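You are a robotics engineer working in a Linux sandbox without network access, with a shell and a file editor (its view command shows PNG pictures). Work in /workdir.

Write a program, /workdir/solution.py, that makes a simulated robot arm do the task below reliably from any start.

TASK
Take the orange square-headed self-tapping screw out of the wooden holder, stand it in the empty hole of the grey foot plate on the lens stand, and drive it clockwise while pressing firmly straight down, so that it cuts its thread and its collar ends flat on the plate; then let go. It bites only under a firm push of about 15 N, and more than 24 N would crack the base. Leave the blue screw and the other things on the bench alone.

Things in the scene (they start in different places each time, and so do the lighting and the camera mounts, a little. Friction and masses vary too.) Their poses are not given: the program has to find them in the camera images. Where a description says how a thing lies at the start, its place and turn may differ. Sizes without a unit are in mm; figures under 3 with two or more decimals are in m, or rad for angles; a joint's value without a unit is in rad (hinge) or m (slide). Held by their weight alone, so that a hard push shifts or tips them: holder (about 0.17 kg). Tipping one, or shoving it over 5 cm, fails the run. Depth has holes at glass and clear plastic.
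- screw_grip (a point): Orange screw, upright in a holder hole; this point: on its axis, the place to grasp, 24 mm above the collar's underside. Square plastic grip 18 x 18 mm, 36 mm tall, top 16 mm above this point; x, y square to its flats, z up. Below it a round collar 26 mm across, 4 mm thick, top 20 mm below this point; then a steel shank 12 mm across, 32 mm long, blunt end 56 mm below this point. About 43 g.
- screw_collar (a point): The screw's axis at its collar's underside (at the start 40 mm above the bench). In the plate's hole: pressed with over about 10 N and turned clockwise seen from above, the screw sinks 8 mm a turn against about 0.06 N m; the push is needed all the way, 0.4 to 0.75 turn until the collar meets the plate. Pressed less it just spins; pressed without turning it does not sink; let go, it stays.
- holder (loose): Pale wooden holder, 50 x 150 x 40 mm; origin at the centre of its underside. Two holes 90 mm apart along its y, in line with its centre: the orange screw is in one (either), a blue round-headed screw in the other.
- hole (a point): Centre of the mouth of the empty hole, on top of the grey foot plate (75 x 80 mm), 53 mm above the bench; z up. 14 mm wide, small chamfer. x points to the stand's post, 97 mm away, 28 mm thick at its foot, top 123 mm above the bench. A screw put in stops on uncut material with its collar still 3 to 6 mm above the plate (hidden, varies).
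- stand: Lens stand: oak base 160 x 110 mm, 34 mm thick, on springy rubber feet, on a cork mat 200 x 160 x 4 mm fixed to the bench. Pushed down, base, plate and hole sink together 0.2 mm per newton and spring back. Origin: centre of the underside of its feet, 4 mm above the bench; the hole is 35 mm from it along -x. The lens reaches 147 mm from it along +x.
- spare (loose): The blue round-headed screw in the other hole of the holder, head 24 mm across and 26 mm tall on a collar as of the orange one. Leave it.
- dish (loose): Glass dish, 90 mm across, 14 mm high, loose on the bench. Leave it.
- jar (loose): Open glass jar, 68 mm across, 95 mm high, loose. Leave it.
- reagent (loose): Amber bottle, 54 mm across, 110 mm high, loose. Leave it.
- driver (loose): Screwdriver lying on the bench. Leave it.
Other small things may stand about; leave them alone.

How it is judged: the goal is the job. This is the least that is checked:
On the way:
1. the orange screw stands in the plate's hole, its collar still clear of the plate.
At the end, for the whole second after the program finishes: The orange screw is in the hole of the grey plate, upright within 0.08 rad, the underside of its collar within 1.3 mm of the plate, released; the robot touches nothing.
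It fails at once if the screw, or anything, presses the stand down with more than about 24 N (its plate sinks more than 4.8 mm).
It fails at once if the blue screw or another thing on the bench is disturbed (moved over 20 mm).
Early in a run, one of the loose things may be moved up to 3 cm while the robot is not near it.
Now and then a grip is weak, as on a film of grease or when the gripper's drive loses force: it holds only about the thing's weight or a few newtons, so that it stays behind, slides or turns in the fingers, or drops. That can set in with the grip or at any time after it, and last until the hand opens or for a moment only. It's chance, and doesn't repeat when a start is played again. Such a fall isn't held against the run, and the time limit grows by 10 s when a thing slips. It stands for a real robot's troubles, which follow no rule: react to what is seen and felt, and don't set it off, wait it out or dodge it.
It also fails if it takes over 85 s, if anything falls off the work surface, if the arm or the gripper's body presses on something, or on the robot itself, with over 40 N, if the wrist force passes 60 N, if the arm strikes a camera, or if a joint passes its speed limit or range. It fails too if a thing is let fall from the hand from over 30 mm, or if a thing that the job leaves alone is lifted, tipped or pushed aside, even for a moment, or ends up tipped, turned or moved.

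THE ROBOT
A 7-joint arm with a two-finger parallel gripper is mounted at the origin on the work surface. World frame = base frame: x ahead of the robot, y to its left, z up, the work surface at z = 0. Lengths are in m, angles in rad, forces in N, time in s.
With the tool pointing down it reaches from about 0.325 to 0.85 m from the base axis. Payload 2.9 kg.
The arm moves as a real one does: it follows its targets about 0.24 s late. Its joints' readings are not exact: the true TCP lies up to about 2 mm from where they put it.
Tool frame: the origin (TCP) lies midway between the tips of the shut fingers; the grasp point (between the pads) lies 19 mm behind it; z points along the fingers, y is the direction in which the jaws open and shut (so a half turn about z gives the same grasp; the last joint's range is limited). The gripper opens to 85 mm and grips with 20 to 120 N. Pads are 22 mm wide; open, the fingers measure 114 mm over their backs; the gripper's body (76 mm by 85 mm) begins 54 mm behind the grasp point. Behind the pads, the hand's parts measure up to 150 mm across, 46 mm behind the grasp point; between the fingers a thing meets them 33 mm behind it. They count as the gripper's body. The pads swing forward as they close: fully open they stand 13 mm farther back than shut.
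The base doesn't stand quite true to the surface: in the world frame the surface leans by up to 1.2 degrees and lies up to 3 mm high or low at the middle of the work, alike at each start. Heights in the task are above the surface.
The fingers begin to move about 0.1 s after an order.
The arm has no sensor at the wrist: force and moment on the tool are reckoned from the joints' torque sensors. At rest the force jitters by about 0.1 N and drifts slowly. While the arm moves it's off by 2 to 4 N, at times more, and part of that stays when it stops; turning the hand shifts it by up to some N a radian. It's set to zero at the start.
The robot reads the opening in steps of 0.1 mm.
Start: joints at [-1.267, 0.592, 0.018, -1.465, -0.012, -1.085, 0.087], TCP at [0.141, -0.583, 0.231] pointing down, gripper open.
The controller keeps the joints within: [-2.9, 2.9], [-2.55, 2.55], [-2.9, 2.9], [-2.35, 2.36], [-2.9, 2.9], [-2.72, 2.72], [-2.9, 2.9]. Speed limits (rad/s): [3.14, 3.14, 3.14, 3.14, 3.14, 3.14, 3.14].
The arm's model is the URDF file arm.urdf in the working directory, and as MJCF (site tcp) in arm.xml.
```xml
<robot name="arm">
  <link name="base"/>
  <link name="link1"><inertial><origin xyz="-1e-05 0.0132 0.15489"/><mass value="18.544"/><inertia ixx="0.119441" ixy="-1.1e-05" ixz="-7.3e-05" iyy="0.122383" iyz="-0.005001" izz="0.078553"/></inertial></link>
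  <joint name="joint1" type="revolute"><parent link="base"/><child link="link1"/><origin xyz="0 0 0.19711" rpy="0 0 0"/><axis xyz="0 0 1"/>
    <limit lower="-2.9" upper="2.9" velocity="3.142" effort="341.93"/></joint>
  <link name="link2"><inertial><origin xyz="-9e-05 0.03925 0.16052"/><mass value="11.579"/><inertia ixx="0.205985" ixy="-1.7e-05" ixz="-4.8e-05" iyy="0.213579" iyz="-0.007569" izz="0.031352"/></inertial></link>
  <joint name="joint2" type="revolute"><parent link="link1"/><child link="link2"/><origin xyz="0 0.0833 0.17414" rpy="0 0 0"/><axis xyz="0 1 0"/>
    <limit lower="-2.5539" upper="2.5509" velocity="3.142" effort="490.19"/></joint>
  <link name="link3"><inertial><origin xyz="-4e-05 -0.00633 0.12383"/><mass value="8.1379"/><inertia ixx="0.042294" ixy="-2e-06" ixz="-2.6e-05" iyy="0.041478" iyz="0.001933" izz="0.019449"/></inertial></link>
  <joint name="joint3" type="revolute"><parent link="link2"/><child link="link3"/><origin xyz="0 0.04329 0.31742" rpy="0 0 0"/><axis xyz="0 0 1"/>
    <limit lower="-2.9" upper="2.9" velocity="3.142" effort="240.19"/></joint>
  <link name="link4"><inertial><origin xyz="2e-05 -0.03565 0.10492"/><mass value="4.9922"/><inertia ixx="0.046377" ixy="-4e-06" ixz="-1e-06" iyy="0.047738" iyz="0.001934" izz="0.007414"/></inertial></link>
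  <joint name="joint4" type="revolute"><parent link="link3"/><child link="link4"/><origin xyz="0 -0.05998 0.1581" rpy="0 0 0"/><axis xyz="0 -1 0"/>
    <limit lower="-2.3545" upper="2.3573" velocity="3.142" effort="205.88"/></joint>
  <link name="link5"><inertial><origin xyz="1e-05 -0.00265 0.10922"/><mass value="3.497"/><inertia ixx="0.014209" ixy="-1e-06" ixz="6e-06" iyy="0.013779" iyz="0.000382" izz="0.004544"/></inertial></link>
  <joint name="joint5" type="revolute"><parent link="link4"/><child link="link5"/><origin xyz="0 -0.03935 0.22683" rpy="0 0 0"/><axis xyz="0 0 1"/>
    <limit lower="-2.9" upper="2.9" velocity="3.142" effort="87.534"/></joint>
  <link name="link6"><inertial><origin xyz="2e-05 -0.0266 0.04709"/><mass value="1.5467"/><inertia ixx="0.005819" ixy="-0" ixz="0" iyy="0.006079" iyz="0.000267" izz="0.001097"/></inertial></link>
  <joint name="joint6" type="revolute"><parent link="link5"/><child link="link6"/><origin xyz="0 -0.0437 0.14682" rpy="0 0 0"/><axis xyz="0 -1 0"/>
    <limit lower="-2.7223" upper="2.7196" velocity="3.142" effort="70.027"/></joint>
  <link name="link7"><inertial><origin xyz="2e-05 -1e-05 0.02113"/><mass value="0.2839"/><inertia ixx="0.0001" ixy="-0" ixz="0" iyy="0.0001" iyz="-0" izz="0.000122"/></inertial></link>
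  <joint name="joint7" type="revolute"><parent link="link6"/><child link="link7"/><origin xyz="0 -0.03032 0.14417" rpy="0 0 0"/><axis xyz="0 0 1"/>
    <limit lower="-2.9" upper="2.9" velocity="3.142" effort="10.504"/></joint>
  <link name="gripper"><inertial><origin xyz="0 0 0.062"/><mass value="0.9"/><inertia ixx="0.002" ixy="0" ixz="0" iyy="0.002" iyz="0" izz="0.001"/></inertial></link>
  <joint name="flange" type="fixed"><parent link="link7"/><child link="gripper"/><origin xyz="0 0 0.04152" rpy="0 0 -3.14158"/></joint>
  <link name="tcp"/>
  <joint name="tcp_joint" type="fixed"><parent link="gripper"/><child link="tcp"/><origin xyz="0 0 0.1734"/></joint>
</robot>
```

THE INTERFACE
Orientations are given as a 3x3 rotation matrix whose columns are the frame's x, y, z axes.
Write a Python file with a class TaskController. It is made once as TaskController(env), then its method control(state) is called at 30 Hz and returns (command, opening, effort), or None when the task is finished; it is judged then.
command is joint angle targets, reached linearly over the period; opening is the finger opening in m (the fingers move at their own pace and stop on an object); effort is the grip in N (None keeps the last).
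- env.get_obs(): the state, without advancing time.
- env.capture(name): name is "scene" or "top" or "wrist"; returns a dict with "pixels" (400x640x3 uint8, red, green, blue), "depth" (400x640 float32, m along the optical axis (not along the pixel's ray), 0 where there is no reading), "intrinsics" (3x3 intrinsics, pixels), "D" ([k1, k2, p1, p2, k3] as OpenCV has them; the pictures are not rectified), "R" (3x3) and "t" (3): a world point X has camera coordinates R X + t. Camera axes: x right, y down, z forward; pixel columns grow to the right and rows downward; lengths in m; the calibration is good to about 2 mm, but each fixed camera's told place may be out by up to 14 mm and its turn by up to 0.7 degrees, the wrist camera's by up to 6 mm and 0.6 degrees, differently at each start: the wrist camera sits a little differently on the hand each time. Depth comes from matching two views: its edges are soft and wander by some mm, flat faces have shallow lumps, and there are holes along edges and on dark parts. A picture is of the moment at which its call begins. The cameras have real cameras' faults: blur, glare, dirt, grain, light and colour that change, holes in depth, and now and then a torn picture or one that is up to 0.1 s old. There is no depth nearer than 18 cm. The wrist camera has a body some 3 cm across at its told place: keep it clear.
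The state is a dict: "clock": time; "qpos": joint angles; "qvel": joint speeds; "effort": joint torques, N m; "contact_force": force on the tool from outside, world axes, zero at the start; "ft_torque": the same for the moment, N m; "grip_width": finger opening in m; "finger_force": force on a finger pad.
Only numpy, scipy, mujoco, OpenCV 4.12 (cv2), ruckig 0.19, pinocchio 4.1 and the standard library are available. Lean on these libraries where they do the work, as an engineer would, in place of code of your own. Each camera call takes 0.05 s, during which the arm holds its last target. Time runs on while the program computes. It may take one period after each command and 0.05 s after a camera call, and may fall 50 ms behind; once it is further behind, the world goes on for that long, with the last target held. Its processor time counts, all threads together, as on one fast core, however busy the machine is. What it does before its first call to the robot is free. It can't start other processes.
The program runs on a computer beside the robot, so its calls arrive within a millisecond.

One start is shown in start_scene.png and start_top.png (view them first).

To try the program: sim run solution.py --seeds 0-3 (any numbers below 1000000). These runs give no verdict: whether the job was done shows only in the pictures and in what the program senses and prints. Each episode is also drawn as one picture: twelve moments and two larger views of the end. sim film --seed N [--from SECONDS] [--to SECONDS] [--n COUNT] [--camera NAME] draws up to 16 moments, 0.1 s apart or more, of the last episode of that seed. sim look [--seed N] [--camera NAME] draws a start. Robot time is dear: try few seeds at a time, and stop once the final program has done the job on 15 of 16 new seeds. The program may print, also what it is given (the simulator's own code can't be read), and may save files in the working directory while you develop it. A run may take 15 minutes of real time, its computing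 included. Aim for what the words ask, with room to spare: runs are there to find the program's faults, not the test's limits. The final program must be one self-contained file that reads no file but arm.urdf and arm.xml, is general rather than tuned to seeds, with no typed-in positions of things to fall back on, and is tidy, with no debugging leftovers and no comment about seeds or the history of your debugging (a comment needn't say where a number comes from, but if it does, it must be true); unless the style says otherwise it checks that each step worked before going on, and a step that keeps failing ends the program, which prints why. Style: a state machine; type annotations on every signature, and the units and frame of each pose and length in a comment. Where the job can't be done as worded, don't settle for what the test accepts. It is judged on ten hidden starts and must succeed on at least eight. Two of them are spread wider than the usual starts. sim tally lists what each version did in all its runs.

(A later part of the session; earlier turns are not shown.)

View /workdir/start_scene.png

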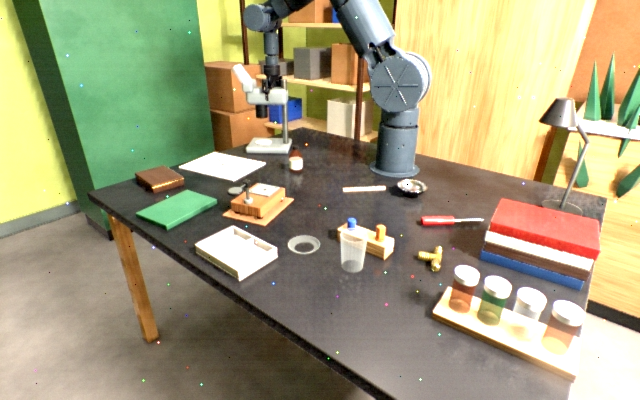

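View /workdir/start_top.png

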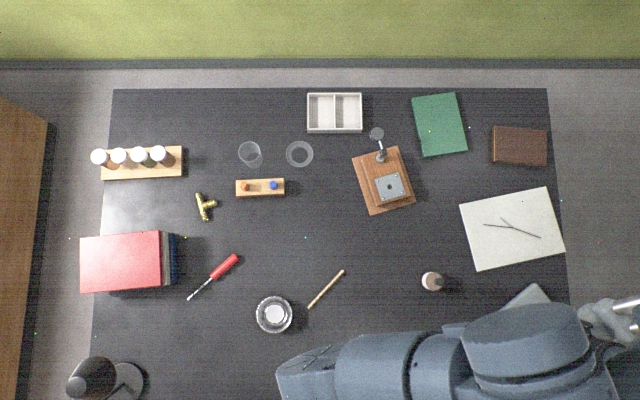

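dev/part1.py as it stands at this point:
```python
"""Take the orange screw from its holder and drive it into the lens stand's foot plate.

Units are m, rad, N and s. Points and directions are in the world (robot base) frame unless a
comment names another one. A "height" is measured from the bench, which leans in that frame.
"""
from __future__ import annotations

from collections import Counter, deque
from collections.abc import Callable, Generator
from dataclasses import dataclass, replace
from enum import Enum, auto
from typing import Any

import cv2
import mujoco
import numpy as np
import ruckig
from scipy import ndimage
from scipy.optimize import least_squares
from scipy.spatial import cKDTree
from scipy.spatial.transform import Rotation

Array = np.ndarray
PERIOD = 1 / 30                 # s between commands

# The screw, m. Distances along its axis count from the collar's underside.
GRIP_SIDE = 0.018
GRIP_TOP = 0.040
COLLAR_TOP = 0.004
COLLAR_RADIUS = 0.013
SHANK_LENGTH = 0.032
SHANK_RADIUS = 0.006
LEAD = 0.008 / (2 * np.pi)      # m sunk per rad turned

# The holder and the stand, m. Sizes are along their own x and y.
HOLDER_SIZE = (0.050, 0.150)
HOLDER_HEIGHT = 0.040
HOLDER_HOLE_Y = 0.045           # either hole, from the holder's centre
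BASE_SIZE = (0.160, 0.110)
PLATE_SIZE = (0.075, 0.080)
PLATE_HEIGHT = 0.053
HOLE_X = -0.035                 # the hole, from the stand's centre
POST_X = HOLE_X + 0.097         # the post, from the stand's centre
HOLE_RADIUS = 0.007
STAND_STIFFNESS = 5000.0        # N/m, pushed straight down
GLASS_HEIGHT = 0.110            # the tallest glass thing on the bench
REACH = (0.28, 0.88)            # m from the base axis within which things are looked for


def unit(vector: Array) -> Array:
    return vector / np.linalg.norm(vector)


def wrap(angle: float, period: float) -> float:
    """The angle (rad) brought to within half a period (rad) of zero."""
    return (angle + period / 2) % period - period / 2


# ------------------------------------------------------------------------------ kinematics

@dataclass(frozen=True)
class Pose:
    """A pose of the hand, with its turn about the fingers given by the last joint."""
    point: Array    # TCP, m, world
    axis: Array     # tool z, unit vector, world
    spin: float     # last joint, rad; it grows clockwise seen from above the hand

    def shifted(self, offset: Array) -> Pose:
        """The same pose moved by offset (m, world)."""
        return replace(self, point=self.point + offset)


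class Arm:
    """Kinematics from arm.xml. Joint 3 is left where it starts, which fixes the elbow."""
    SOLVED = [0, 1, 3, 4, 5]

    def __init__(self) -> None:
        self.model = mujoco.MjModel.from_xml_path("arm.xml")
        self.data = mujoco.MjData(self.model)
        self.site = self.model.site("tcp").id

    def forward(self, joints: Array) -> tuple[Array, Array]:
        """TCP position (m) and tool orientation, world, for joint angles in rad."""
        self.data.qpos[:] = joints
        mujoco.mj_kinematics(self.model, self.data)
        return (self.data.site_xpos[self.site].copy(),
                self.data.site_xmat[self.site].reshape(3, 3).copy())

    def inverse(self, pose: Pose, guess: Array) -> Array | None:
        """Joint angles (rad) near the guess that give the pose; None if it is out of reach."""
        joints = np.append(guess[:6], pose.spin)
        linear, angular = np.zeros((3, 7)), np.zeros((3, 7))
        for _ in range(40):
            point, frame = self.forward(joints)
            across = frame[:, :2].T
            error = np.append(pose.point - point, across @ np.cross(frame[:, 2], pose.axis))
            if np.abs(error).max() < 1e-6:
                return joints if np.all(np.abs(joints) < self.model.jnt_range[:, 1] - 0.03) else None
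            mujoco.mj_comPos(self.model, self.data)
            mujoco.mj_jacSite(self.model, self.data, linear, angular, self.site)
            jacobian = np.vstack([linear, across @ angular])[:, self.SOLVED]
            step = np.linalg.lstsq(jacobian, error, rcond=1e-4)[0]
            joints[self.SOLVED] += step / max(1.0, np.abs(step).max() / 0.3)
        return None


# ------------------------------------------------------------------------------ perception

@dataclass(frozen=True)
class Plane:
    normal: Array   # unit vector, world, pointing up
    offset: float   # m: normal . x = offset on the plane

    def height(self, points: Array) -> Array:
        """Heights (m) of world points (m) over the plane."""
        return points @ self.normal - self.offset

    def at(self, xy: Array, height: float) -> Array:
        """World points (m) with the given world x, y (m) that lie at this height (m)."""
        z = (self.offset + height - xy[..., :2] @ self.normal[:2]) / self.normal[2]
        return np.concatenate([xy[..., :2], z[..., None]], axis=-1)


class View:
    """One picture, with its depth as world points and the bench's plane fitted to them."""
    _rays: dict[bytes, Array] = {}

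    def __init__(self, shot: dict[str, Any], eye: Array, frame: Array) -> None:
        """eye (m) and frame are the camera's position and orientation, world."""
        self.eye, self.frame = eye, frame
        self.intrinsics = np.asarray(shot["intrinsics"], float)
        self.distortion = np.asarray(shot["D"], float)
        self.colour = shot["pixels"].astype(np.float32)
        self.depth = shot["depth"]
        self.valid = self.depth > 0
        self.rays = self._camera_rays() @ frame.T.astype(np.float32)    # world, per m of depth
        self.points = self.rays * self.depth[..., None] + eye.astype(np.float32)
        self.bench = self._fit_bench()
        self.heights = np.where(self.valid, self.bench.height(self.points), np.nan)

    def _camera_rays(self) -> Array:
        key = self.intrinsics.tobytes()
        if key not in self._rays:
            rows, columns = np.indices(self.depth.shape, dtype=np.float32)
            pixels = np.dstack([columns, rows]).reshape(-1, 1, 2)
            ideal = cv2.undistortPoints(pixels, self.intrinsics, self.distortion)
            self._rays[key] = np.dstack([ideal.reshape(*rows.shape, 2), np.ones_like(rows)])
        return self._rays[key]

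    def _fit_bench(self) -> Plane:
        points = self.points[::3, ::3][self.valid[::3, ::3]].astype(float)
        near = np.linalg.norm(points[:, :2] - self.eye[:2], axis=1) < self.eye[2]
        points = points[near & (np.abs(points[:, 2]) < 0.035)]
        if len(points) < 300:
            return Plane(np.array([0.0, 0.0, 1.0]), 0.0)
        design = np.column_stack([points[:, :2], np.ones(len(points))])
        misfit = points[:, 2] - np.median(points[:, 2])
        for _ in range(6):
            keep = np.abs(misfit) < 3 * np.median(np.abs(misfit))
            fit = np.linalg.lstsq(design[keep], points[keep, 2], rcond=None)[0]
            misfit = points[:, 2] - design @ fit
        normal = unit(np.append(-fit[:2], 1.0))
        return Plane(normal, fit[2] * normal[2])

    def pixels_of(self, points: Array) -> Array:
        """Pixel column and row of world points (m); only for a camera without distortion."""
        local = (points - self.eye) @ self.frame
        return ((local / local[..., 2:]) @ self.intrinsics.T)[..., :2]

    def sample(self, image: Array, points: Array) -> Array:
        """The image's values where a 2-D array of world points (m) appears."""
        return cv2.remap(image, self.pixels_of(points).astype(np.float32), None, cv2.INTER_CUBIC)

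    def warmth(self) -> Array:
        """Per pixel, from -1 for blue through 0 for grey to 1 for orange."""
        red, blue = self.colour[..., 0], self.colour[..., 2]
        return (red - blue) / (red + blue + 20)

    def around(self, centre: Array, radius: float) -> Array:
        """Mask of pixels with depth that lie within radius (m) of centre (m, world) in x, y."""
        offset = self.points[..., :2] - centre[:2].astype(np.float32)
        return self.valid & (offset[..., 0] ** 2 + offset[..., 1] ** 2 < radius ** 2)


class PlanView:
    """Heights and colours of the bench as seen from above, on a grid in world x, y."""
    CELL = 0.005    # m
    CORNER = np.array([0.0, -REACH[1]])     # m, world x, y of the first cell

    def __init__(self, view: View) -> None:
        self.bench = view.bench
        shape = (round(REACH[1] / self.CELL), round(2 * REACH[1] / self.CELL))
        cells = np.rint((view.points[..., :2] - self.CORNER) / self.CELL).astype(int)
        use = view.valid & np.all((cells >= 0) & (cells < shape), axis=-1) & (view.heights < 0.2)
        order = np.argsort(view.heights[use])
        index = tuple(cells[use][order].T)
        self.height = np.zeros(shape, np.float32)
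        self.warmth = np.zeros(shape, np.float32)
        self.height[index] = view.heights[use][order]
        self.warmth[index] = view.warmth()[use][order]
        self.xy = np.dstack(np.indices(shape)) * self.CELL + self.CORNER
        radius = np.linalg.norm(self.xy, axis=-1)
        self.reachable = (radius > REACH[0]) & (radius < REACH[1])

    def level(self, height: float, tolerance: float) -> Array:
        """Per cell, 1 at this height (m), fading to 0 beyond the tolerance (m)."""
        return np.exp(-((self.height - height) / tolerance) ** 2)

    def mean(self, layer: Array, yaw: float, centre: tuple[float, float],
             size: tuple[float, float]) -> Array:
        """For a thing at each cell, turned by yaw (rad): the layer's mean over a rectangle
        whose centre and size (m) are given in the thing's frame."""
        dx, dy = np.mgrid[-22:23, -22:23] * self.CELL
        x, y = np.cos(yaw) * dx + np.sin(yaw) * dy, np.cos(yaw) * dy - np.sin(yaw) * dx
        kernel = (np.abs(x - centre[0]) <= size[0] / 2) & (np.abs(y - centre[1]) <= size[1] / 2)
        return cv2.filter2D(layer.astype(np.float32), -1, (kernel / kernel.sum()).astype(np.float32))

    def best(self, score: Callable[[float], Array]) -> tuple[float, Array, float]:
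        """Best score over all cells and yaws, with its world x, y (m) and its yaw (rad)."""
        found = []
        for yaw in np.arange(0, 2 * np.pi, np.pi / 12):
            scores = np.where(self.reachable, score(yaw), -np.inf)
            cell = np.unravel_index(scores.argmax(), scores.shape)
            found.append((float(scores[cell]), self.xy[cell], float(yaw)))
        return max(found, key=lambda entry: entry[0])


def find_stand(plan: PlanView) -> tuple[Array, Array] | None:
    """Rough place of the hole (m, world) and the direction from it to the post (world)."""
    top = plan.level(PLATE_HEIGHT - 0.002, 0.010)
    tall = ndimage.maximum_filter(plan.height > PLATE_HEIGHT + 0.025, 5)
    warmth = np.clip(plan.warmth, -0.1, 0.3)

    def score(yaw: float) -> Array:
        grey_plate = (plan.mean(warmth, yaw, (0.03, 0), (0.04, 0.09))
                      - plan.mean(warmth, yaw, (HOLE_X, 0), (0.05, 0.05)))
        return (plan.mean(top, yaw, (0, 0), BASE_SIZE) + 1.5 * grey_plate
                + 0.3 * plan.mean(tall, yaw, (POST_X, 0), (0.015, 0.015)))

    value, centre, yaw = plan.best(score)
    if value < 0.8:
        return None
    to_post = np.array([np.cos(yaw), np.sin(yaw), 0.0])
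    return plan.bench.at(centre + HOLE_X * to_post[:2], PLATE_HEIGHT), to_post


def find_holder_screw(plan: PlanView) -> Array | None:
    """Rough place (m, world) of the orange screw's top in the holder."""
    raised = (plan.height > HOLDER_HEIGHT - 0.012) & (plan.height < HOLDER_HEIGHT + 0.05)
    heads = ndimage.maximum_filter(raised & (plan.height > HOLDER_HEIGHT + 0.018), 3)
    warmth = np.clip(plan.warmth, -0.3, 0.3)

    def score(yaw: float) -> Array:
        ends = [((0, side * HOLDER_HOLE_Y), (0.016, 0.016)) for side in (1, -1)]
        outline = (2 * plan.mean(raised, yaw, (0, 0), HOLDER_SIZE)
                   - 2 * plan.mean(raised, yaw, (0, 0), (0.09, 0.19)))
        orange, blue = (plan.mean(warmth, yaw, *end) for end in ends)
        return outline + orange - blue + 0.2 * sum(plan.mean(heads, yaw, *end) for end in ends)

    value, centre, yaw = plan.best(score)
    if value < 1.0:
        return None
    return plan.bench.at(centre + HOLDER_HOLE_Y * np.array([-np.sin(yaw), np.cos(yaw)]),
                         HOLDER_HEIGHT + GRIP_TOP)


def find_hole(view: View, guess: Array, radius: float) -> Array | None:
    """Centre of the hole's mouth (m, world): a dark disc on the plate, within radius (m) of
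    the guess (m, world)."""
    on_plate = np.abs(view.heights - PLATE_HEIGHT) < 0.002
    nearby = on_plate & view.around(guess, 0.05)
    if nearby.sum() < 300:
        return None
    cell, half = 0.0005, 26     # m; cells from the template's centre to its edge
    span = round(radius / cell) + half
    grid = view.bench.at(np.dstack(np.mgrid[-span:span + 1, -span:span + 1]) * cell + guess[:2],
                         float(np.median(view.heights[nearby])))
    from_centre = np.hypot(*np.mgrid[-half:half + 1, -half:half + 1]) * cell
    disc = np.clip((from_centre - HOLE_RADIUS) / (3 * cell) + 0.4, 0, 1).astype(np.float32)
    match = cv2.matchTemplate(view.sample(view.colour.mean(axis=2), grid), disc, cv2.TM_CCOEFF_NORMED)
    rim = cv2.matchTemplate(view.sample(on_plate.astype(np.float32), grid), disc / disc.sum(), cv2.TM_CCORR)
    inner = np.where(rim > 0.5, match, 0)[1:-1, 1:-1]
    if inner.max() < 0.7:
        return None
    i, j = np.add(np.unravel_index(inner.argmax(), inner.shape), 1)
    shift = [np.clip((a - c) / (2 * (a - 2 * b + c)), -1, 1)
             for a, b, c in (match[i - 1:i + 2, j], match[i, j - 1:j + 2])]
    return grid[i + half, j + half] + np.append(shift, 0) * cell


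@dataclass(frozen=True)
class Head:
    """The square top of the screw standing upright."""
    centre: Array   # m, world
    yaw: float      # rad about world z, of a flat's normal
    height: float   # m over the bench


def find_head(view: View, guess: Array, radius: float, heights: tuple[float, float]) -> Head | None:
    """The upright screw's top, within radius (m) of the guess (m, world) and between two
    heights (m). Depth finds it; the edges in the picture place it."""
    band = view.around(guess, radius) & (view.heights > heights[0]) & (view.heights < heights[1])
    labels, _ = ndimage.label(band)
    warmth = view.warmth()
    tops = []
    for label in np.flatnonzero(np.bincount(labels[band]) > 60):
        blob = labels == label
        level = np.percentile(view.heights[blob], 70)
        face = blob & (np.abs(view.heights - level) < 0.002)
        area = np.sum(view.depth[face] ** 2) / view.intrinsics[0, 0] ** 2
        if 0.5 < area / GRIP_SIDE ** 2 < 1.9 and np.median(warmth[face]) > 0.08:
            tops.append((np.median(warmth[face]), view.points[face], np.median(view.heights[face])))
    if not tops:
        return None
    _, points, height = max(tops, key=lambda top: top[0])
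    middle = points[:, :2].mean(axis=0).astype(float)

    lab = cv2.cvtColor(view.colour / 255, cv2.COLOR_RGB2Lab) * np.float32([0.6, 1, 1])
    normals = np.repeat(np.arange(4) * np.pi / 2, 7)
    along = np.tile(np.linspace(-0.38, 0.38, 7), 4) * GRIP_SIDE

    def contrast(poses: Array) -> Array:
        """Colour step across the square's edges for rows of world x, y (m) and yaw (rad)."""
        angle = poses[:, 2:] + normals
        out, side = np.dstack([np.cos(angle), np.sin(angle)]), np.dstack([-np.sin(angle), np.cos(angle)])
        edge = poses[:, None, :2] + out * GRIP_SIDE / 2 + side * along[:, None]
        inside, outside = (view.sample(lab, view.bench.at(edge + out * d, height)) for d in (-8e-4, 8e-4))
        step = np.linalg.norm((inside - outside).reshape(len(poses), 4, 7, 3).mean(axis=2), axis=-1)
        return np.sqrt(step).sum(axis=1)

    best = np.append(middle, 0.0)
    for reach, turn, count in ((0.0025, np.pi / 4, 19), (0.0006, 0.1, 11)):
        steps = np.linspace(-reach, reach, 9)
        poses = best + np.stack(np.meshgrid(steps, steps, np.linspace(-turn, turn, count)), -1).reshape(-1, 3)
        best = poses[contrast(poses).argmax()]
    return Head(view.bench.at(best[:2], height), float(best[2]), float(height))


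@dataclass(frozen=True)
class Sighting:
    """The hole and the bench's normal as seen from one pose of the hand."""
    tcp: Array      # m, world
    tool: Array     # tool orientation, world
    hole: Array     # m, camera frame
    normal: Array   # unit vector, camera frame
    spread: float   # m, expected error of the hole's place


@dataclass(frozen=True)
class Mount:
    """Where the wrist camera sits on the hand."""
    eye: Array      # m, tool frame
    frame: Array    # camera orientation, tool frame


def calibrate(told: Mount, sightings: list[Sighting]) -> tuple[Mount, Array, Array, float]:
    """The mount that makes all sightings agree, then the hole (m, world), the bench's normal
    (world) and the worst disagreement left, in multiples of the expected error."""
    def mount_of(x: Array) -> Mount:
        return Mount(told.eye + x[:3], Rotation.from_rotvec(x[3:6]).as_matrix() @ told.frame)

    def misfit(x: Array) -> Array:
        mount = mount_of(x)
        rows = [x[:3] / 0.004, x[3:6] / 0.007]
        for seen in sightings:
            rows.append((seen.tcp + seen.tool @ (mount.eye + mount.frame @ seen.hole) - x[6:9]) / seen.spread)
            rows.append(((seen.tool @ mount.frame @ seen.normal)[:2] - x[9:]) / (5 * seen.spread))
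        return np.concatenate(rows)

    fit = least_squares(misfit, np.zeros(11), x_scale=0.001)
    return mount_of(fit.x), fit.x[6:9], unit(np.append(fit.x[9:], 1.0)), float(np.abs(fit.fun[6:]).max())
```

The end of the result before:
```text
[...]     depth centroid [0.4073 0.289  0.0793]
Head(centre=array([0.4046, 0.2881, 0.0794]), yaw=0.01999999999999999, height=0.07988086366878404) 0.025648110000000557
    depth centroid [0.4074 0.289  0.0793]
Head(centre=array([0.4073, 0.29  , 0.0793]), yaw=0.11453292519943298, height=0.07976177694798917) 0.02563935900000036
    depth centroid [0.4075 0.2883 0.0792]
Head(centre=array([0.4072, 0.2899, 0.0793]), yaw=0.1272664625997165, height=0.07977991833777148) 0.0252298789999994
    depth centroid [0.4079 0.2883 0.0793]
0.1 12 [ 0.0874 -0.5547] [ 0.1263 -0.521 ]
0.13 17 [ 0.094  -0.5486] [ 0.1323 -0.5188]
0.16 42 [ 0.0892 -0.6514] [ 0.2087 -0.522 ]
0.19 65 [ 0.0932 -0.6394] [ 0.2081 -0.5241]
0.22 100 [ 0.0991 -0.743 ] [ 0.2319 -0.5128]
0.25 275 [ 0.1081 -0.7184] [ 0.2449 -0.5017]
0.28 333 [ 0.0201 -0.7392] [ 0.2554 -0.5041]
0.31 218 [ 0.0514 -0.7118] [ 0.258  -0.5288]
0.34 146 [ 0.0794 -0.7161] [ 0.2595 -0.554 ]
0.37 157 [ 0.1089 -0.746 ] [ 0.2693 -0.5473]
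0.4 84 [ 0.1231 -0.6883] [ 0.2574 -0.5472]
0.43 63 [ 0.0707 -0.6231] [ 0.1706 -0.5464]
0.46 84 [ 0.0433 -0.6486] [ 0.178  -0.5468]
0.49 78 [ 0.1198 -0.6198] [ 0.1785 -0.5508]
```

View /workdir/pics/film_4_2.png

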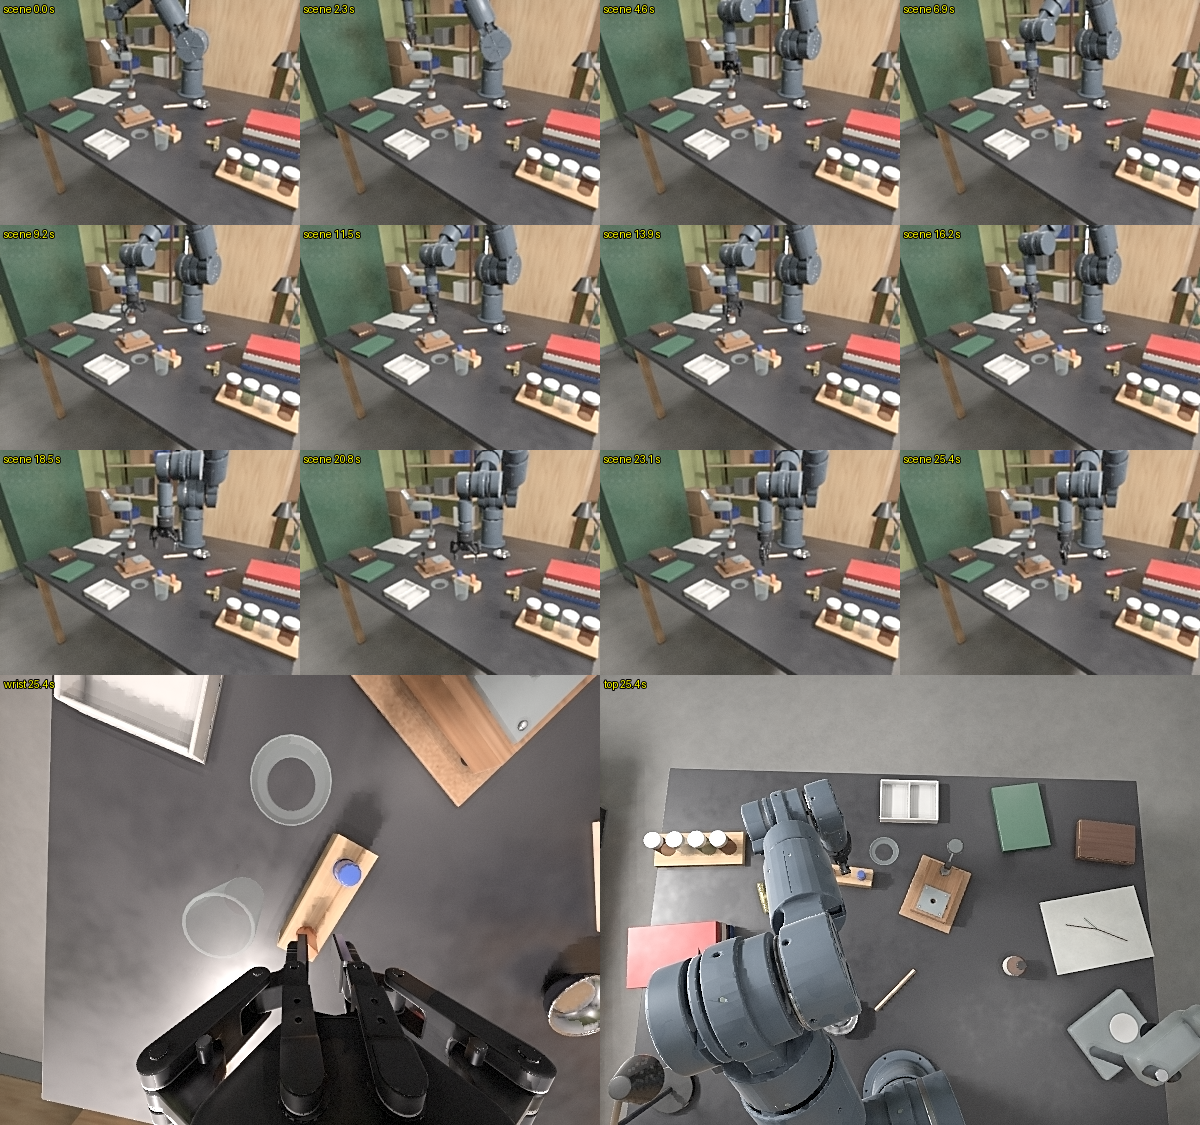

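```bash
cd /workdir/dev; cat > t2.py <<'E'
import os,pickle,time; os.chdir('/workdir')
from part1 import *
arm=Arm()
def tv(c): return View(c,-c['R'].T@c['t'],c['R'].T)
rows=[]
for k in (0,1):
    log,pics=pickle.load(open(f'data/p1_{k}.pkl','rb'))
    pl=PlanView(tv(pics[1]));h,_=find_stand(pl);s=find_holder_screw(pl)
    S=[]
    for c in pics:
        if c['tag']!='stand':continue
        v=tv(c);H=find_hole(v,h,.04);p,R=arm.forward(c['st']['qpos'])
        told=Mount(R.T@(v.eye-p),R.T@v.frame);S.append(Sighting(p,R,v.frame.T@(H-v.eye),v.frame.T@v.bench.normal,.0002))
    M,H,n,w=calibrate(told,S);r1=[];r2=[];c0=None
    for c in pics:
        if not c['tag'].startswith('holder'):continue
        p,R=arm.forward(c['st']['qpos']);v=View(c,p+R@M.eye,R@M.frame);hd=find_head(v,s,.07,(.074,.086))
        if c0 is None:c0=hd.centre[:2]
        g=v.bench.at(np.dstack(np.mgrid[-150:150,-150:150])*.00015+c0,hd.height)
        a=np.clip(v.sample(v.colour,g),0,255).astype('u1')[...,::-1].copy()
        uv=v.pixels_of(g).astype('f4');hh=cv2.remap(np.nan_to_num(v.heights).astype('f4'),uv,None,cv2.INTER_NEAREST)
        b=cv2.applyColorMap(np.clip((hh-.06)/.025*255,0,255).astype('u1'),cv2.COLORMAP_TURBO);b[hh==0]=0
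        P=np.array([hd.centre[:2]+.01273*np.array([np.cos(t),np.sin(t)]) for t in hd.yaw+np.pi/4+np.arange(4)*np.pi/2]);P=((P-c0)/.00015+150)[:,::-1].astype('i4')
        for im in (a,b):cv2.polylines(im,[P],True,(0,255,0),1)
        r1.append(a);r2.append(b)
    rows+=[np.hstack(r1),np.hstack(r2)]
cv2.imwrite('/tmp/a.png',np.vstack(rows))
E
python3 t2.py
```

View /tmp/a.png

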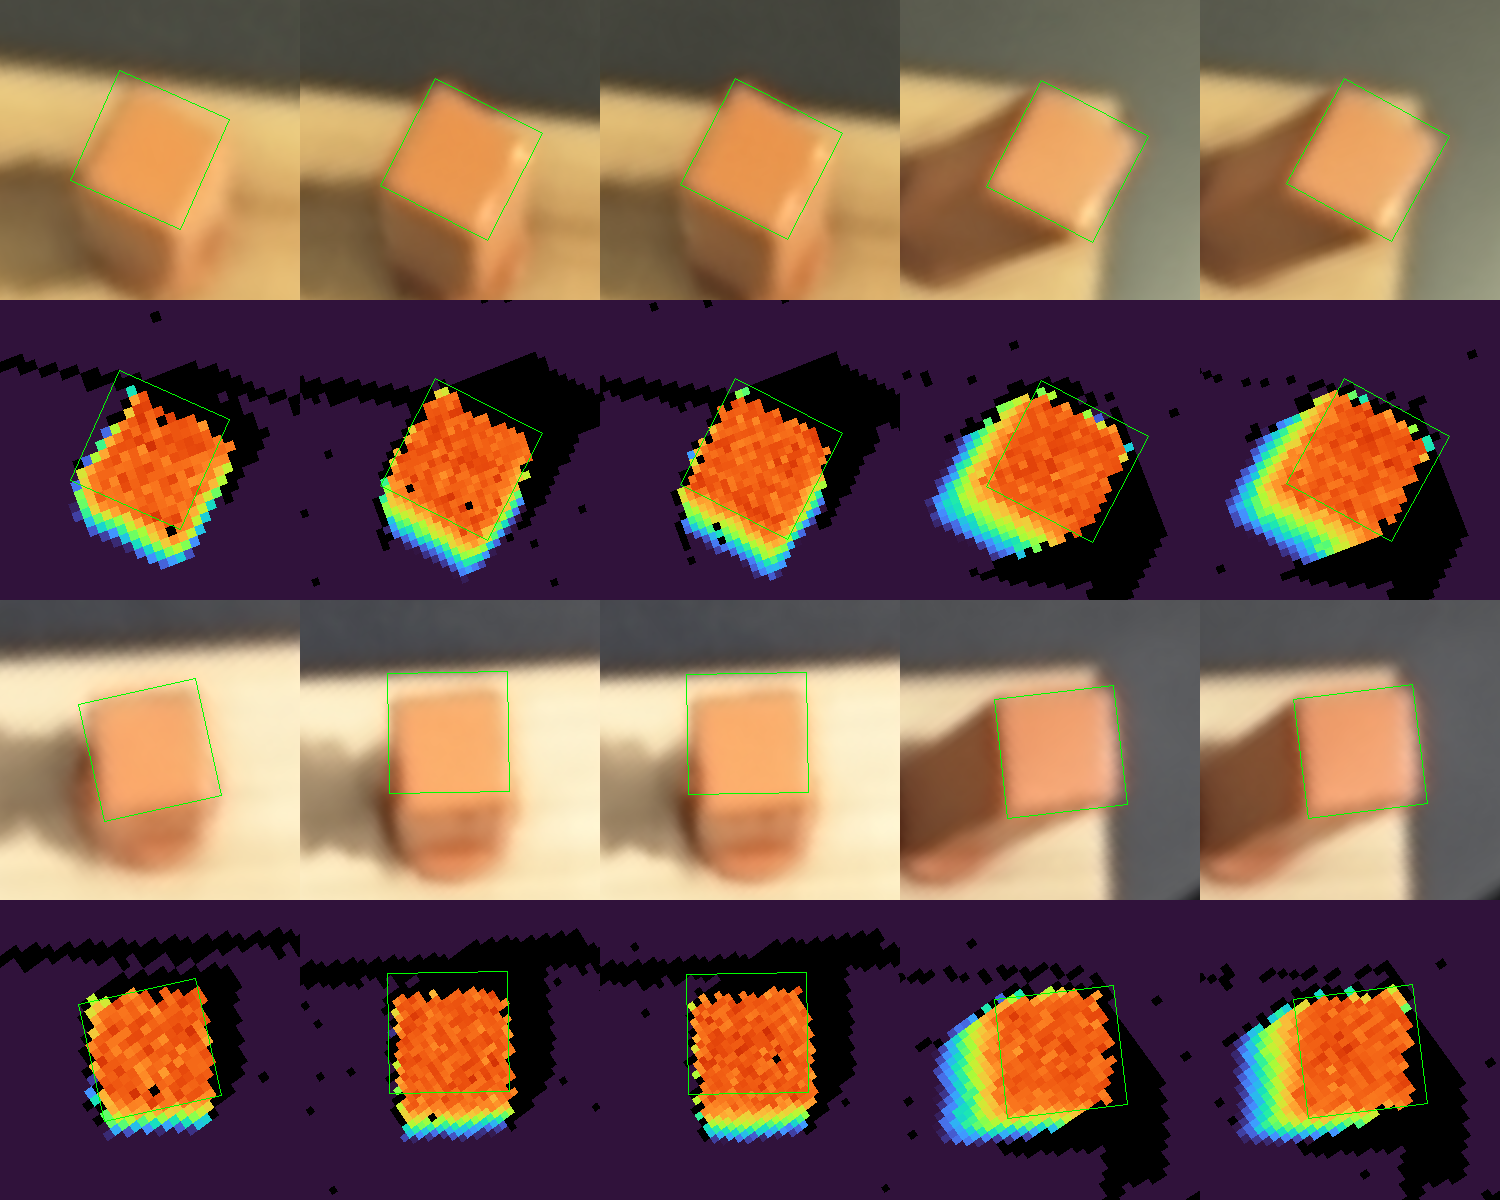

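```bash
cd /workdir/dev; python3 - <<'E'
s=open('part1.py').read()
a=s.index("    _, points, height = max(tops"); b=s.index("@dataclass(frozen=True)\nclass Sighting")
s=s[:a]+'''    _, face, height = max(tops, key=lambda top: top[0])
    middle = view.bench.at(face.mean(axis=0).astype(float), height)
    grip = view.around(middle, 0.016) & (view.heights > height - 0.030) & (view.heights < height + 0.004)
    below_top = height - view.heights[grip]
    xy = (view.points[grip] + np.outer(below_top, view.bench.normal))[:, :2] - middle[:2]

    def off_surface(x: Array) -> Array:
        """Distance of each point from a box at offset x[:2] (m), turned by x[2] (rad)."""
        turn = np.array([[np.cos(x[2]), -np.sin(x[2])], [np.sin(x[2]), np.cos(x[2])]])
        return np.maximum(np.abs((xy - x[:2]) @ turn).max(axis=1) - GRIP_SIDE / 2, -below_top)

    fit = min((least_squares(off_surface, [0, 0, yaw], loss="cauchy", f_scale=0.0007,
                             x_scale=[0.001, 0.001, 0.1], max_nfev=25)
               for yaw in (0.2, 0.7, 1.2)), key=lambda result: result.cost)
    return Head(view.bench.at(middle[:2] + fit.x[:2], height), float(fit.x[2]), float(height))


'''+s[b:]
s=s.replace("Depth finds it; the edges in the picture place it.","A box is fitted to the depth of the grip's top and sides.")
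open('part1.py','w').write(s)
E
python3 t1.py | grep -A1 Head; python3 t2.py
cat > part2.py <<'E'


# ------------------------------------------------------------------------------ motion

Steps = Generator[None, None, Any]      # yields once per period and may return a result


class TaskFailed(Exception):
    """The job cannot go on; the message says why."""


class Robot:
    """The arm, its gripper and its wrist camera. Methods that return Steps take time."""
    ACCELERATION = 1.5      # m/s^2 of the TCP
    SPIN_SPEED = 2.5        # rad/s
    TILT_SPEED = 0.8        # rad/s

    def __init__(self, env: Any, arm: Arm) -> None:
        self.env, self.arm = env, arm
        self.state = env.get_obs()
        self.joints = np.array(self.state["qpos"], float)   # rad, commanded
        point, frame = arm.forward(self.joints)
        self.pose = Pose(point, frame[:, 2], self.joints[6])    # commanded
        self.opening = 0.085    # m, commanded
        self.effort = 40.0      # N, commanded
        self.forces: deque[Array] = deque(maxlen=6)     # N, world, the latest readings
        shot = env.capture("wrist")
        self.mount = Mount(frame.T @ (-shot["R"].T @ shot["t"] - point), frame.T @ shot["R"].T)

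    def sense(self, state: dict[str, Any]) -> None:
        self.state = state
        self.forces.append(np.array(state["contact_force"], float))

    def tool(self) -> tuple[Array, Array]:
        """Measured TCP position (m) and tool orientation, world."""
        return self.arm.forward(self.state["qpos"])

    def force(self, count: int) -> Array:
        """Force on the tool (N, world), averaged over the last readings."""
        return np.mean(list(self.forces)[-count:], axis=0)

    def look(self) -> View:
        shot = self.env.capture("wrist")
        point, frame = self.tool()
        return View(shot, point + frame @ self.mount.eye, frame @ self.mount.frame)

    def solve(self, pose: Pose) -> Array | None:
        guess = self.joints.copy()
        guess[0] += np.arctan2(pose.point[1], pose.point[0]) - np.arctan2(self.pose.point[1], self.pose.point[0])
        return self.arm.inverse(pose, guess)

    def spin_towards(self, point: Array, axis: Array, direction: Array) -> float:
        """The spin (rad) that points tool x, the camera's side, along a world direction when the
        TCP is at point (m, world) with the given tool axis."""
        joints = self.solve(Pose(point, axis, 0.0))
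        if joints is None:
            raise TaskFailed(f"{point.round(3)} is out of reach")
        x, y, _ = direction @ self.arm.forward(joints)[1]
        return float(np.arctan2(y, x))

    def command(self, pose: Pose) -> None:
        joints = self.solve(pose)
        if joints is None:
            raise TaskFailed(f"{pose.point.round(3)} is out of reach")
        self.joints, self.pose = joints, pose

    def move(self, goal: Pose, speed: float = 0.5, stop: Callable[[], bool] | None = None) -> Steps:
        """Go straight to the goal at up to speed (m/s). Returns False if stop() ended the move."""
        start = self.pose
        extent = np.array([np.linalg.norm(goal.point - start.point), abs(goal.spin - start.spin),
                           np.linalg.norm(goal.axis - start.axis)]) + 1e-3
        request, profile = ruckig.InputParameter(1), ruckig.Trajectory(1)
        request.target_position = [1.0]
        request.max_velocity = [np.min([speed, self.SPIN_SPEED, self.TILT_SPEED] / extent)]
        request.max_acceleration = [np.min([self.ACCELERATION, 9.0, 2.5] / extent)]
        request.max_jerk = [8 * request.max_acceleration[0]]
        ruckig.Ruckig(1).calculate(request, profile)
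        for tick in range(1, int(profile.duration / PERIOD) + 2):
            share = profile.at_time(min(tick * PERIOD, profile.duration))[0][0]
            self.command(Pose(start.point + share * (goal.point - start.point),
                              unit(start.axis + share * (goal.axis - start.axis)),
                              start.spin + share * (goal.spin - start.spin)))
            yield
            if stop is not None and stop():
                return False
        return True

    def wait(self, duration: float) -> Steps:
        """Hold still for a duration in s."""
        for _ in range(round(duration / PERIOD)):
            yield

    def settle(self) -> Steps:
        """Wait until the arm has caught up with its targets and even a late picture is of it at rest."""
        for _ in range(round(1.2 / PERIOD)):
            if (np.linalg.norm(self.tool()[0] - self.pose.point) < 0.0005
                    and abs(self.state["qpos"][6] - self.pose.spin) < 0.008):
                break
            yield
        yield from self.wait(0.13)

    def set_fingers(self, opening: float, effort: float) -> Steps:
        """Order an opening (m) and a grip (N), and wait until the fingers have stopped."""
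        self.opening, self.effort = opening, effort
        yield from self.wait(0.2)
        widths: deque[float] = deque(maxlen=5)
        for _ in range(round(1.5 / PERIOD)):
            widths.append(self.state["grip_width"])
            if len(widths) == 5 and np.ptp(widths) < 0.00025:
                break
            yield
E
cat > p2_tail.py <<'E'

import pickle,os
np.set_printoptions(precision=4,suppress=True,linewidth=160)
class TaskController:
    def __init__(s,env):
        s.env=env;arm=Arm();s.r=Robot(env,arm);s.g=s.run();s.log=[];s.pics=[];s.tag=''
    def control(s,st):
        r=s.r;r.sense(st)
        try: next(s.g)
        except Exception as e:
            import traceback
            if not isinstance(e,StopIteration): print(traceback.format_exc())
            n=len([f for f in os.listdir('data') if f.startswith('p2_')])
            pickle.dump((s.log,s.pics,r.mount.eye,r.mount.frame),open(f'data/p2_{n}.pkl','wb')); return None
        s.log.append(dict(st,cmd=r.joints.copy(),tag=s.tag))
        return r.joints,r.opening,r.effort
    def snap(s,tag): s.pics.append(dict(s.env.capture('wrist'),st=s.r.state,tag=tag))
    def run(s):
        r=s.r;c=s.env.capture('top');pl=PlanView(View(c,-c['R'].T@c['t'],c['R'].T));hole,post=find_stand(pl);scr=find_holder_screw(pl)
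        up=np.array([0,0,1.])
        yield from r.move(r.pose.shifted(up*.15))
        S=[]
        for spin,tilt in((2.1,.35),(2.1,0),(0,0),(-2.1,0)):
            ax=unit(-up+np.tan(tilt)*post)
            if not S: yield from r.move(Pose(hole-ax*.15,ax,spin),.7)
            yield from r.move(Pose(hole-ax*.085,ax,spin));yield from r.settle()
            v=r.look();H=find_hole(v,hole,.04);p,R=r.tool();s.snap('hole')
            S.append(Sighting(p,R,v.frame.T@(H-v.eye),v.frame.T@v.bench.normal,.0005 if tilt else .0002))
            if tilt: hole=H
        M,hole,up,w=calibrate(r.mount,S);print(r.state['clock'],M.eye-r.mount.eye,hole,up,w);r.mount=M
        yield from r.move(r.pose.shifted(up*.03));r.opening=.04
        yield from r.move(Pose(scr+up*.07,-up,0));yield from r.settle()
        hd=find_head(r.look(),scr,.07,(.074,.086));print(hd);s.snap('head')
        sp=wrap(r.spin_towards(hd.centre,-up,np.array([np.cos(hd.yaw),np.sin(hd.yaw),0])),np.pi/2)
        sps=[x for x in sp+np.arange(2,-3,-1)*np.pi/2 if abs(x)<2.8];hs=[]
        for x in sps:
            yield from r.move(Pose(hd.centre+up*.055,-up,x));yield from r.settle()
            for i in range(2):
                h2=find_head(r.look(),hd.centre,.03,(.074,.086));print(round(x,2),r.tool()[1].T@(h2.centre-hd.centre)*1e3,h2.centre*1e3,wrap(h2.yaw,np.pi/2));hs.append(h2);s.snap('head');yield
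        cen=np.mean([h.centre for h in hs],0);yaw=hs[-1].yaw
        x=x+wrap(r.spin_towards(cen,-up,np.array([np.cos(yaw),np.sin(yaw),0]))-x,np.pi/2)
        s.tag='desc';yield from r.move(Pose(cen-up*.034,-up,x),.1);yield from r.settle();s.snap('pre')
        s.tag='close';yield from r.set_fingers(0,50);s.snap('grasp')
        s.tag='lift';yield from r.move(r.pose.shifted(up*.1),.15);yield from r.settle();s.snap('lift')
        s.tag='carry';yield from r.move(Pose(hole+up*.095,-up,-2.7),.3)
        yield from r.move(Pose(hole+up*.046,-up,-2.7),.15);yield from r.settle();s.snap('hover');f0=r.force(4)
        s.tag='ins'
        def zf(): return (r.tool()[0]-hole)@up,(r.force(2)-f0)@up
        for F,T in((8,6.5),(15.5,2)):
            n=0
            for i in range(int(T*30)):
                z,f=zf();r.command(Pose(hole+up*(z-(F-f)/6000),-up,-2.7));yield
                n=n+1 if f>F-1.5 else 0
                if n>12:break
            s.snap('in')
            if z>.02: return
        s.tag='turn';t0=r.state['ft_torque'][2]
        while r.pose.spin<2.75:
            z,f=zf();sp=r.pose.spin+.6*PERIOD
            r.command(Pose(hole+up*(z-(15.5-f)/6000-LEAD*(sp-r.state['qpos'][6])),-up,sp));yield
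            if abs(r.state['ft_torque'][2]-t0)>.5 or f>20:break
        s.tag='stop';r.command(replace(r.pose,spin=r.state['qpos'][6]));yield from r.wait(.5);s.snap('end')
        s.tag='unload';yield from r.move(r.pose.shifted(up*.003),.01);yield from r.settle()
        s.tag='open';yield from r.set_fingers(.04,40)
        yield from r.move(r.pose.shifted(up*.09),.2);yield from r.settle();v=r.look();s.snap('insp')
        print(find_head(v,hole,.03,(.088,.105)),np.median(v.heights[v.around(hole,.033)&~v.around(hole,.02)]))
E
cat part1.py part2.py p2_tail.py > p2.py; cd ..; sim run dev/p2.py --seeds 2
```

View /tmp/a.png

```text
Head(centre=array([0.6092, 0.2177, 0.0795]), yaw=-0.4783087967860277, height=0.079651364832431) 0.023361159000000242
    depth centroid [0.61   0.2183 0.0795]
Head(centre=array([0.609 , 0.2179, 0.0795]), yaw=1.024728739508317, height=0.07977626677390501) 0.023782118999999824
    depth centroid [0.61   0.2184 0.0795]
Head(centre=array([0.6089, 0.2179, 0.0796]), yaw=-0.5261817548058741, height=0.07980103467974253) 0.022337228000000042
    depth centroid [0.61   0.2182 0.0796]
Head(centre=array([0.6091, 0.2188, 0.0797]), yaw=1.0699714849889903, height=0.07995276480023777) 0.023526999000000437
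    depth centroid [0.6098 0.2176 0.0796]
Head(centre=array([0.6093, 0.2185, 0.0795]), yaw=1.0444141899795079, height=0.07976846752547391) 0.02263353900000009
    depth centroid [0.6098 0.2172 0.0795]
--
Head(centre=array([0.4067, 0.289 , 0.0796]), yaw=0.078486804165252, height=0.0798495952981774) 0.022360207999999382
    depth centroid [0.407  0.289  0.0795]
Head(centre=array([0.4066, 0.2887, 0.0793]), yaw=0.0986387802340688, height=0.07980015727800921) 0.024315499000000074
    depth centroid [0.4073 0.289  0.0793]
Head(centre=array([0.4069, 0.2883, 0.0794]), yaw=1.6740026728028554, height=0.07988086366878404) 0.02640349000000075
    depth centroid [0.4074 0.289  0.0793]
Head(centre=array([0.4067, 0.2894, 0.0793]), yaw=0.08177631275954063, height=0.07976177694798917) 0.022628939000000514
    depth centroid [0.4075 0.2883 0.0792]
Head(centre=array([0.4067, 0.2894, 0.0793]), yaw=0.052618931166196786, height=0.07977991833777148) 0.023854409000000132
    depth centroid [0.4079 0.2883 0.0793]
seed 2: ran (4.83 s, 0.67 s of it while the program computed)
  peaks (forces smoothed over 0.04 s; joint_speed as a share of its limit): {'wrist_N': 2.2, 'joint_speed': 0.69}
  printed:
    Traceback (most recent call last):
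      File "/workdir/dev/p2.py", line 484, in control
        try: next(s.g)
             ~~~~^^^^^
      File "/workdir/dev/p2.py", line 501, in run
        yield from r.move(Pose(hole-ax*.085,ax,spin));yield from r.settle()
        ^^^^^^^^^^^^^^^^^^^^^^^^^^^^^^^^^^^^^^^^^^^^^
      File "/workdir/dev/p2.py", line 444, in move
        self.command(Pose(start.point + share * (goal.point - start.point),
        ~~~~~~~~~~~~^^^^^^^^^^^^^^^^^^^^^^^^^^^^^^^^^^^^^^^^^^^^^^^^^^^^^^^
      File "/workdir/dev/p2.py", line 428, in command
        raise TaskFailed(f"{pose.point.round(3)} is out of reach")
    program.TaskFailed: [ 0.507 -0.073  0.149] is out of reach
seed 2 drawn, picture: /workdir/pics/film_5_2.png
1 run
```

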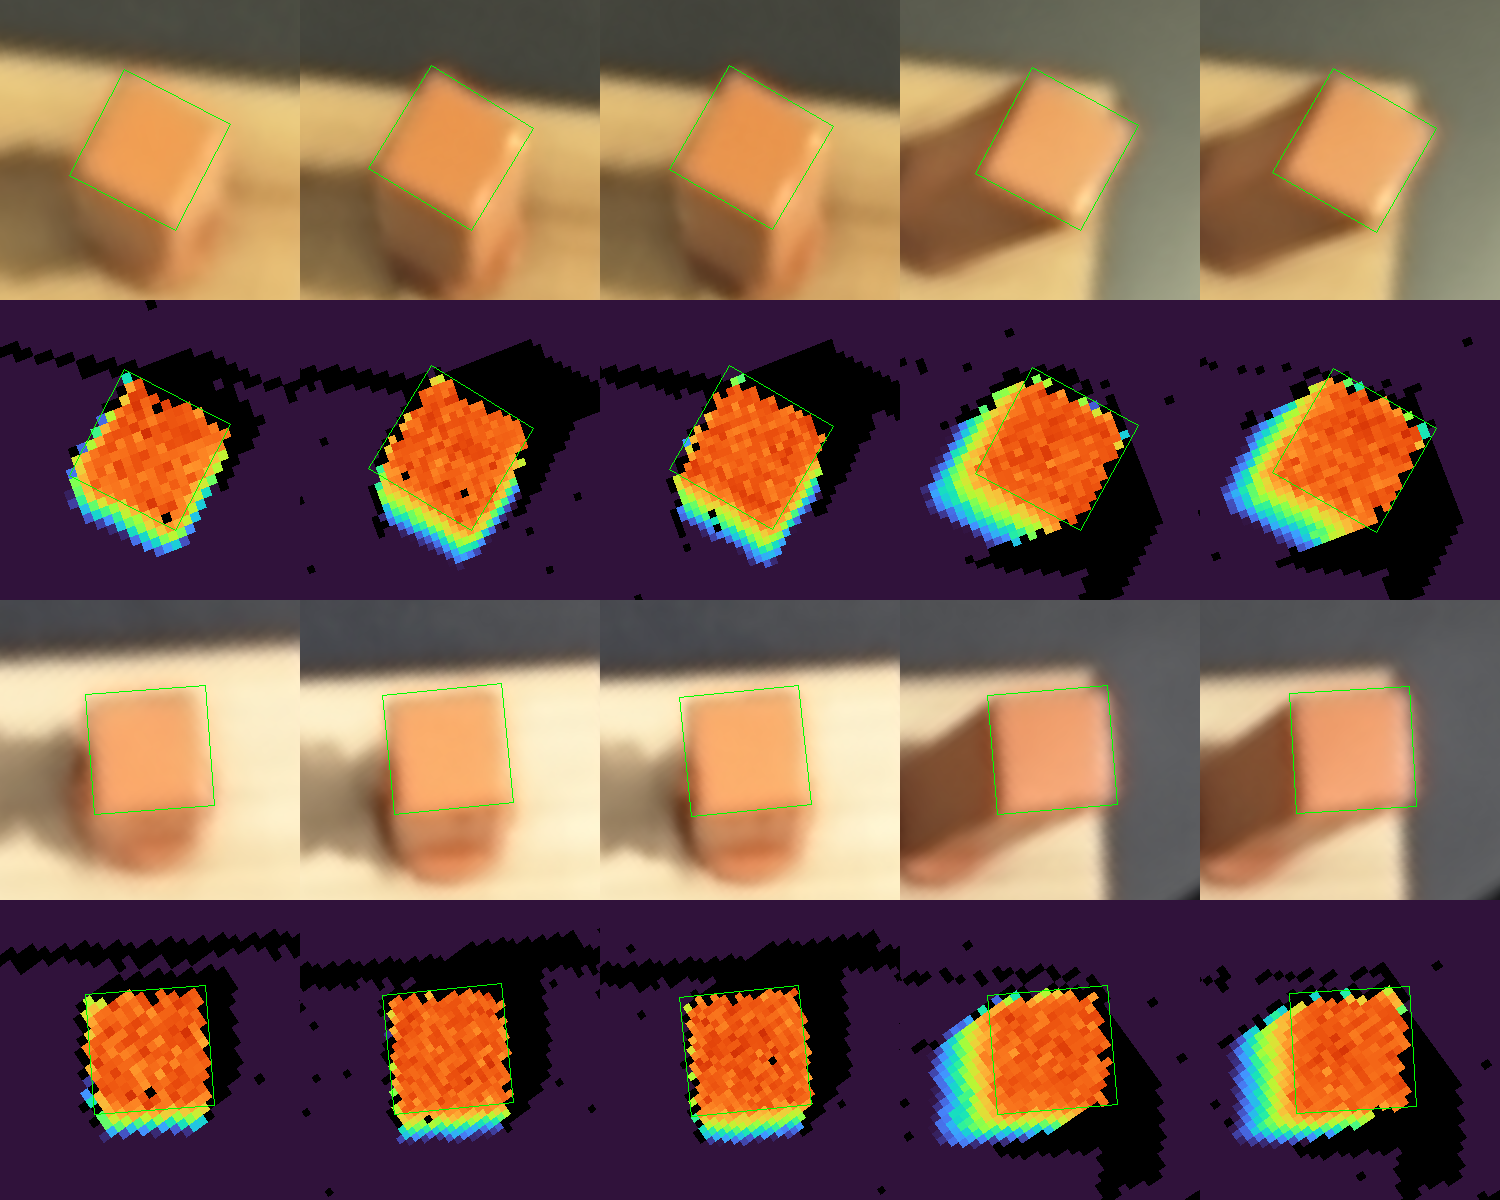

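```bash
cd /workdir/dev; cat > t3.py <<'E'
import os,pickle,time; os.chdir('/workdir')
from part1 import *
np.set_printoptions(precision=3,suppress=True,linewidth=160)
log=pickle.load(open('data/p2_0.pkl','rb'))[0]
for l in log[::-6][:6]:print(l['cmd'])
arm=Arm()
for r in (.33,.36,.4,.45,.5,.6,.7,.8):
  for z in (.06,.14,.25):
    print(r,z,arm.inverse(Pose(np.array([r,0,z]),np.array([0,0,-1.]),0),np.array([0,.5,.02,-1.8,0,-.8,0])))
E
python3 t3.py
```

```text
[-0.062  0.4    0.02  -2.322 -0.818 -0.112  2.1  ]
[-0.008  0.309  0.02  -2.257 -0.397 -0.257  2.1  ]
[ 0.003  0.257  0.02  -2.24  -0.323 -0.323  2.1  ]
[-0.009  0.251  0.02  -2.237 -0.299 -0.332  2.082]
[-0.132  0.199  0.02  -2.208 -0.122 -0.422  1.913]
[-0.425  0.135  0.02  -2.122  0.06  -0.632  1.559]
0.33 0.06 None
0.33 0.14 None
0.33 0.25 [ 0.123  0.073  0.02  -2.183 -0.002 -0.886  0.   ]
0.36 0.06 [ 0.114  0.543  0.02  -2.31  -0.036 -0.289  0.   ]
0.36 0.14 [ 0.114  0.343  0.02  -2.253 -0.013 -0.546  0.   ]
0.36 0.25 [ 0.112  0.132  0.02  -2.114 -0.003 -0.896  0.   ]
0.4 0.06 [ 0.102  0.579  0.02  -2.199 -0.031 -0.364  0.   ]
0.4 0.14 [ 0.101  0.399  0.02  -2.148 -0.014 -0.594  0.   ]
0.4 0.25 [ 0.1    0.207  0.02  -2.017 -0.005 -0.917  0.   ]
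0.45 0.06 [ 0.089  0.629  0.02  -2.058 -0.027 -0.455  0.   ]
0.45 0.14 [ 0.089  0.47   0.02  -2.012 -0.015 -0.66   0.   ]
0.45 0.25 [ 0.088  0.299  0.02  -1.889 -0.007 -0.954  0.   ]
0.5 0.06 [ 0.079  0.684  0.02  -1.912 -0.024 -0.545  0.   ]
0.5 0.14 [ 0.079  0.542  0.02  -1.869 -0.015 -0.73   0.   ]
0.5 0.25 [ 0.079  0.389  0.02  -1.751 -0.009 -1.001  0.   ]
0.6 0.06 [ 0.065  0.813  0.02  -1.596 -0.022 -0.733  0.   ]
0.6 0.14 [ 0.065  0.697  0.02  -1.556 -0.017 -0.889  0.   ]
0.6 0.25 [ 0.066  0.574  0.02  -1.441 -0.012 -1.127  0.   ]
0.7 0.06 [ 0.057  0.972  0.02  -1.223 -0.02  -0.947  0.   ]
0.7 0.14 [ 0.057  0.877  0.02  -1.179 -0.017 -1.085  0.   ]
0.7 0.25 [ 0.058  0.783  0.02  -1.052 -0.015 -1.306  0.   ]
0.8 0.06 [ 0.052  1.203  0.02  -0.698 -0.02  -1.241  0.   ]
0.8 0.14 [ 0.053  1.132  0.02  -0.633 -0.018 -1.376  0.   ]
0.8 0.25 [ 0.055  1.104  0.02  -0.399 -0.018 -1.639  0.   ]
```

```bash
cd /workdir/dev; python3 - <<'E'
s=open('p2_tail.py').read()
s=s.replace("ax=unit(-up+np.tan(tilt)*post)","side=unit(np.cross(up,hole));side*=np.sign(side@post+1e-9);ax=unit(-up+np.tan(tilt)*side)").replace("hole-ax*.085","hole-ax*(.1 if tilt else .09)")
open('p2_tail.py','w').write(s)
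E
cat part1.py part2.py p2_tail.py > p2.py; cd ..; rm data/p2_0.pkl; sim run dev/p2.py --seeds 2
```

```text
seed 2: ran (53.74 s, 0.69 s of it while the program computed)
  peaks (forces smoothed over 0.04 s; joint_speed as a share of its limit): {'wrist_N': 13.59, 'joint_speed': 0.79}
  printed:
    10.3583 [0.0047 0.0007 0.0011] [ 0.5277 -0.0805  0.0544] [-0.0106  0.0151  0.9998] 1.1573130301547607
    Head(centre=array([0.609 , 0.2179, 0.0787]), yaw=-0.5717504195474611, height=0.07981584210103128)
    2.6 [-0.7362  0.1699  0.2659] [609.2621 218.5742  78.3879] -0.5577509264705309
    2.6 [-0.8015  0.539   0.1158] [608.9866 218.832   78.5313] -0.5398199605920624
    1.03 [-0.1541 -1.3083  0.1689] [609.5888 219.0455  78.4815] -0.5395112334733454
    1.03 [-0.2756 -1.3369  0.1999] [609.5011 219.1361  78.4482] -0.5753961581964683
    -0.54 [0.2689 0.4454 0.0312] [609.522  217.8515  78.6363] -0.5279534943092064
    -0.54 [0.6359 0.8105 0.2606] [610.0303 217.9581  78.4107] -0.5452245708913225
    -2.11 [-0.2315  1.0813  0.1632] [609.7849 218.6478  78.4952] -0.5435894613517431
    -2.11 [-0.343   1.2343  0.1284] [609.9615 218.7159  78.5309] -0.584696327201613
    Head(centre=array([ 0.5269, -0.0804,  0.0977]), yaw=0.4942530643149688, height=0.09618241789396129) 0.05281178030353009
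seed 2 drawn, picture: /workdir/pics/film_6_2.png
1 run
```

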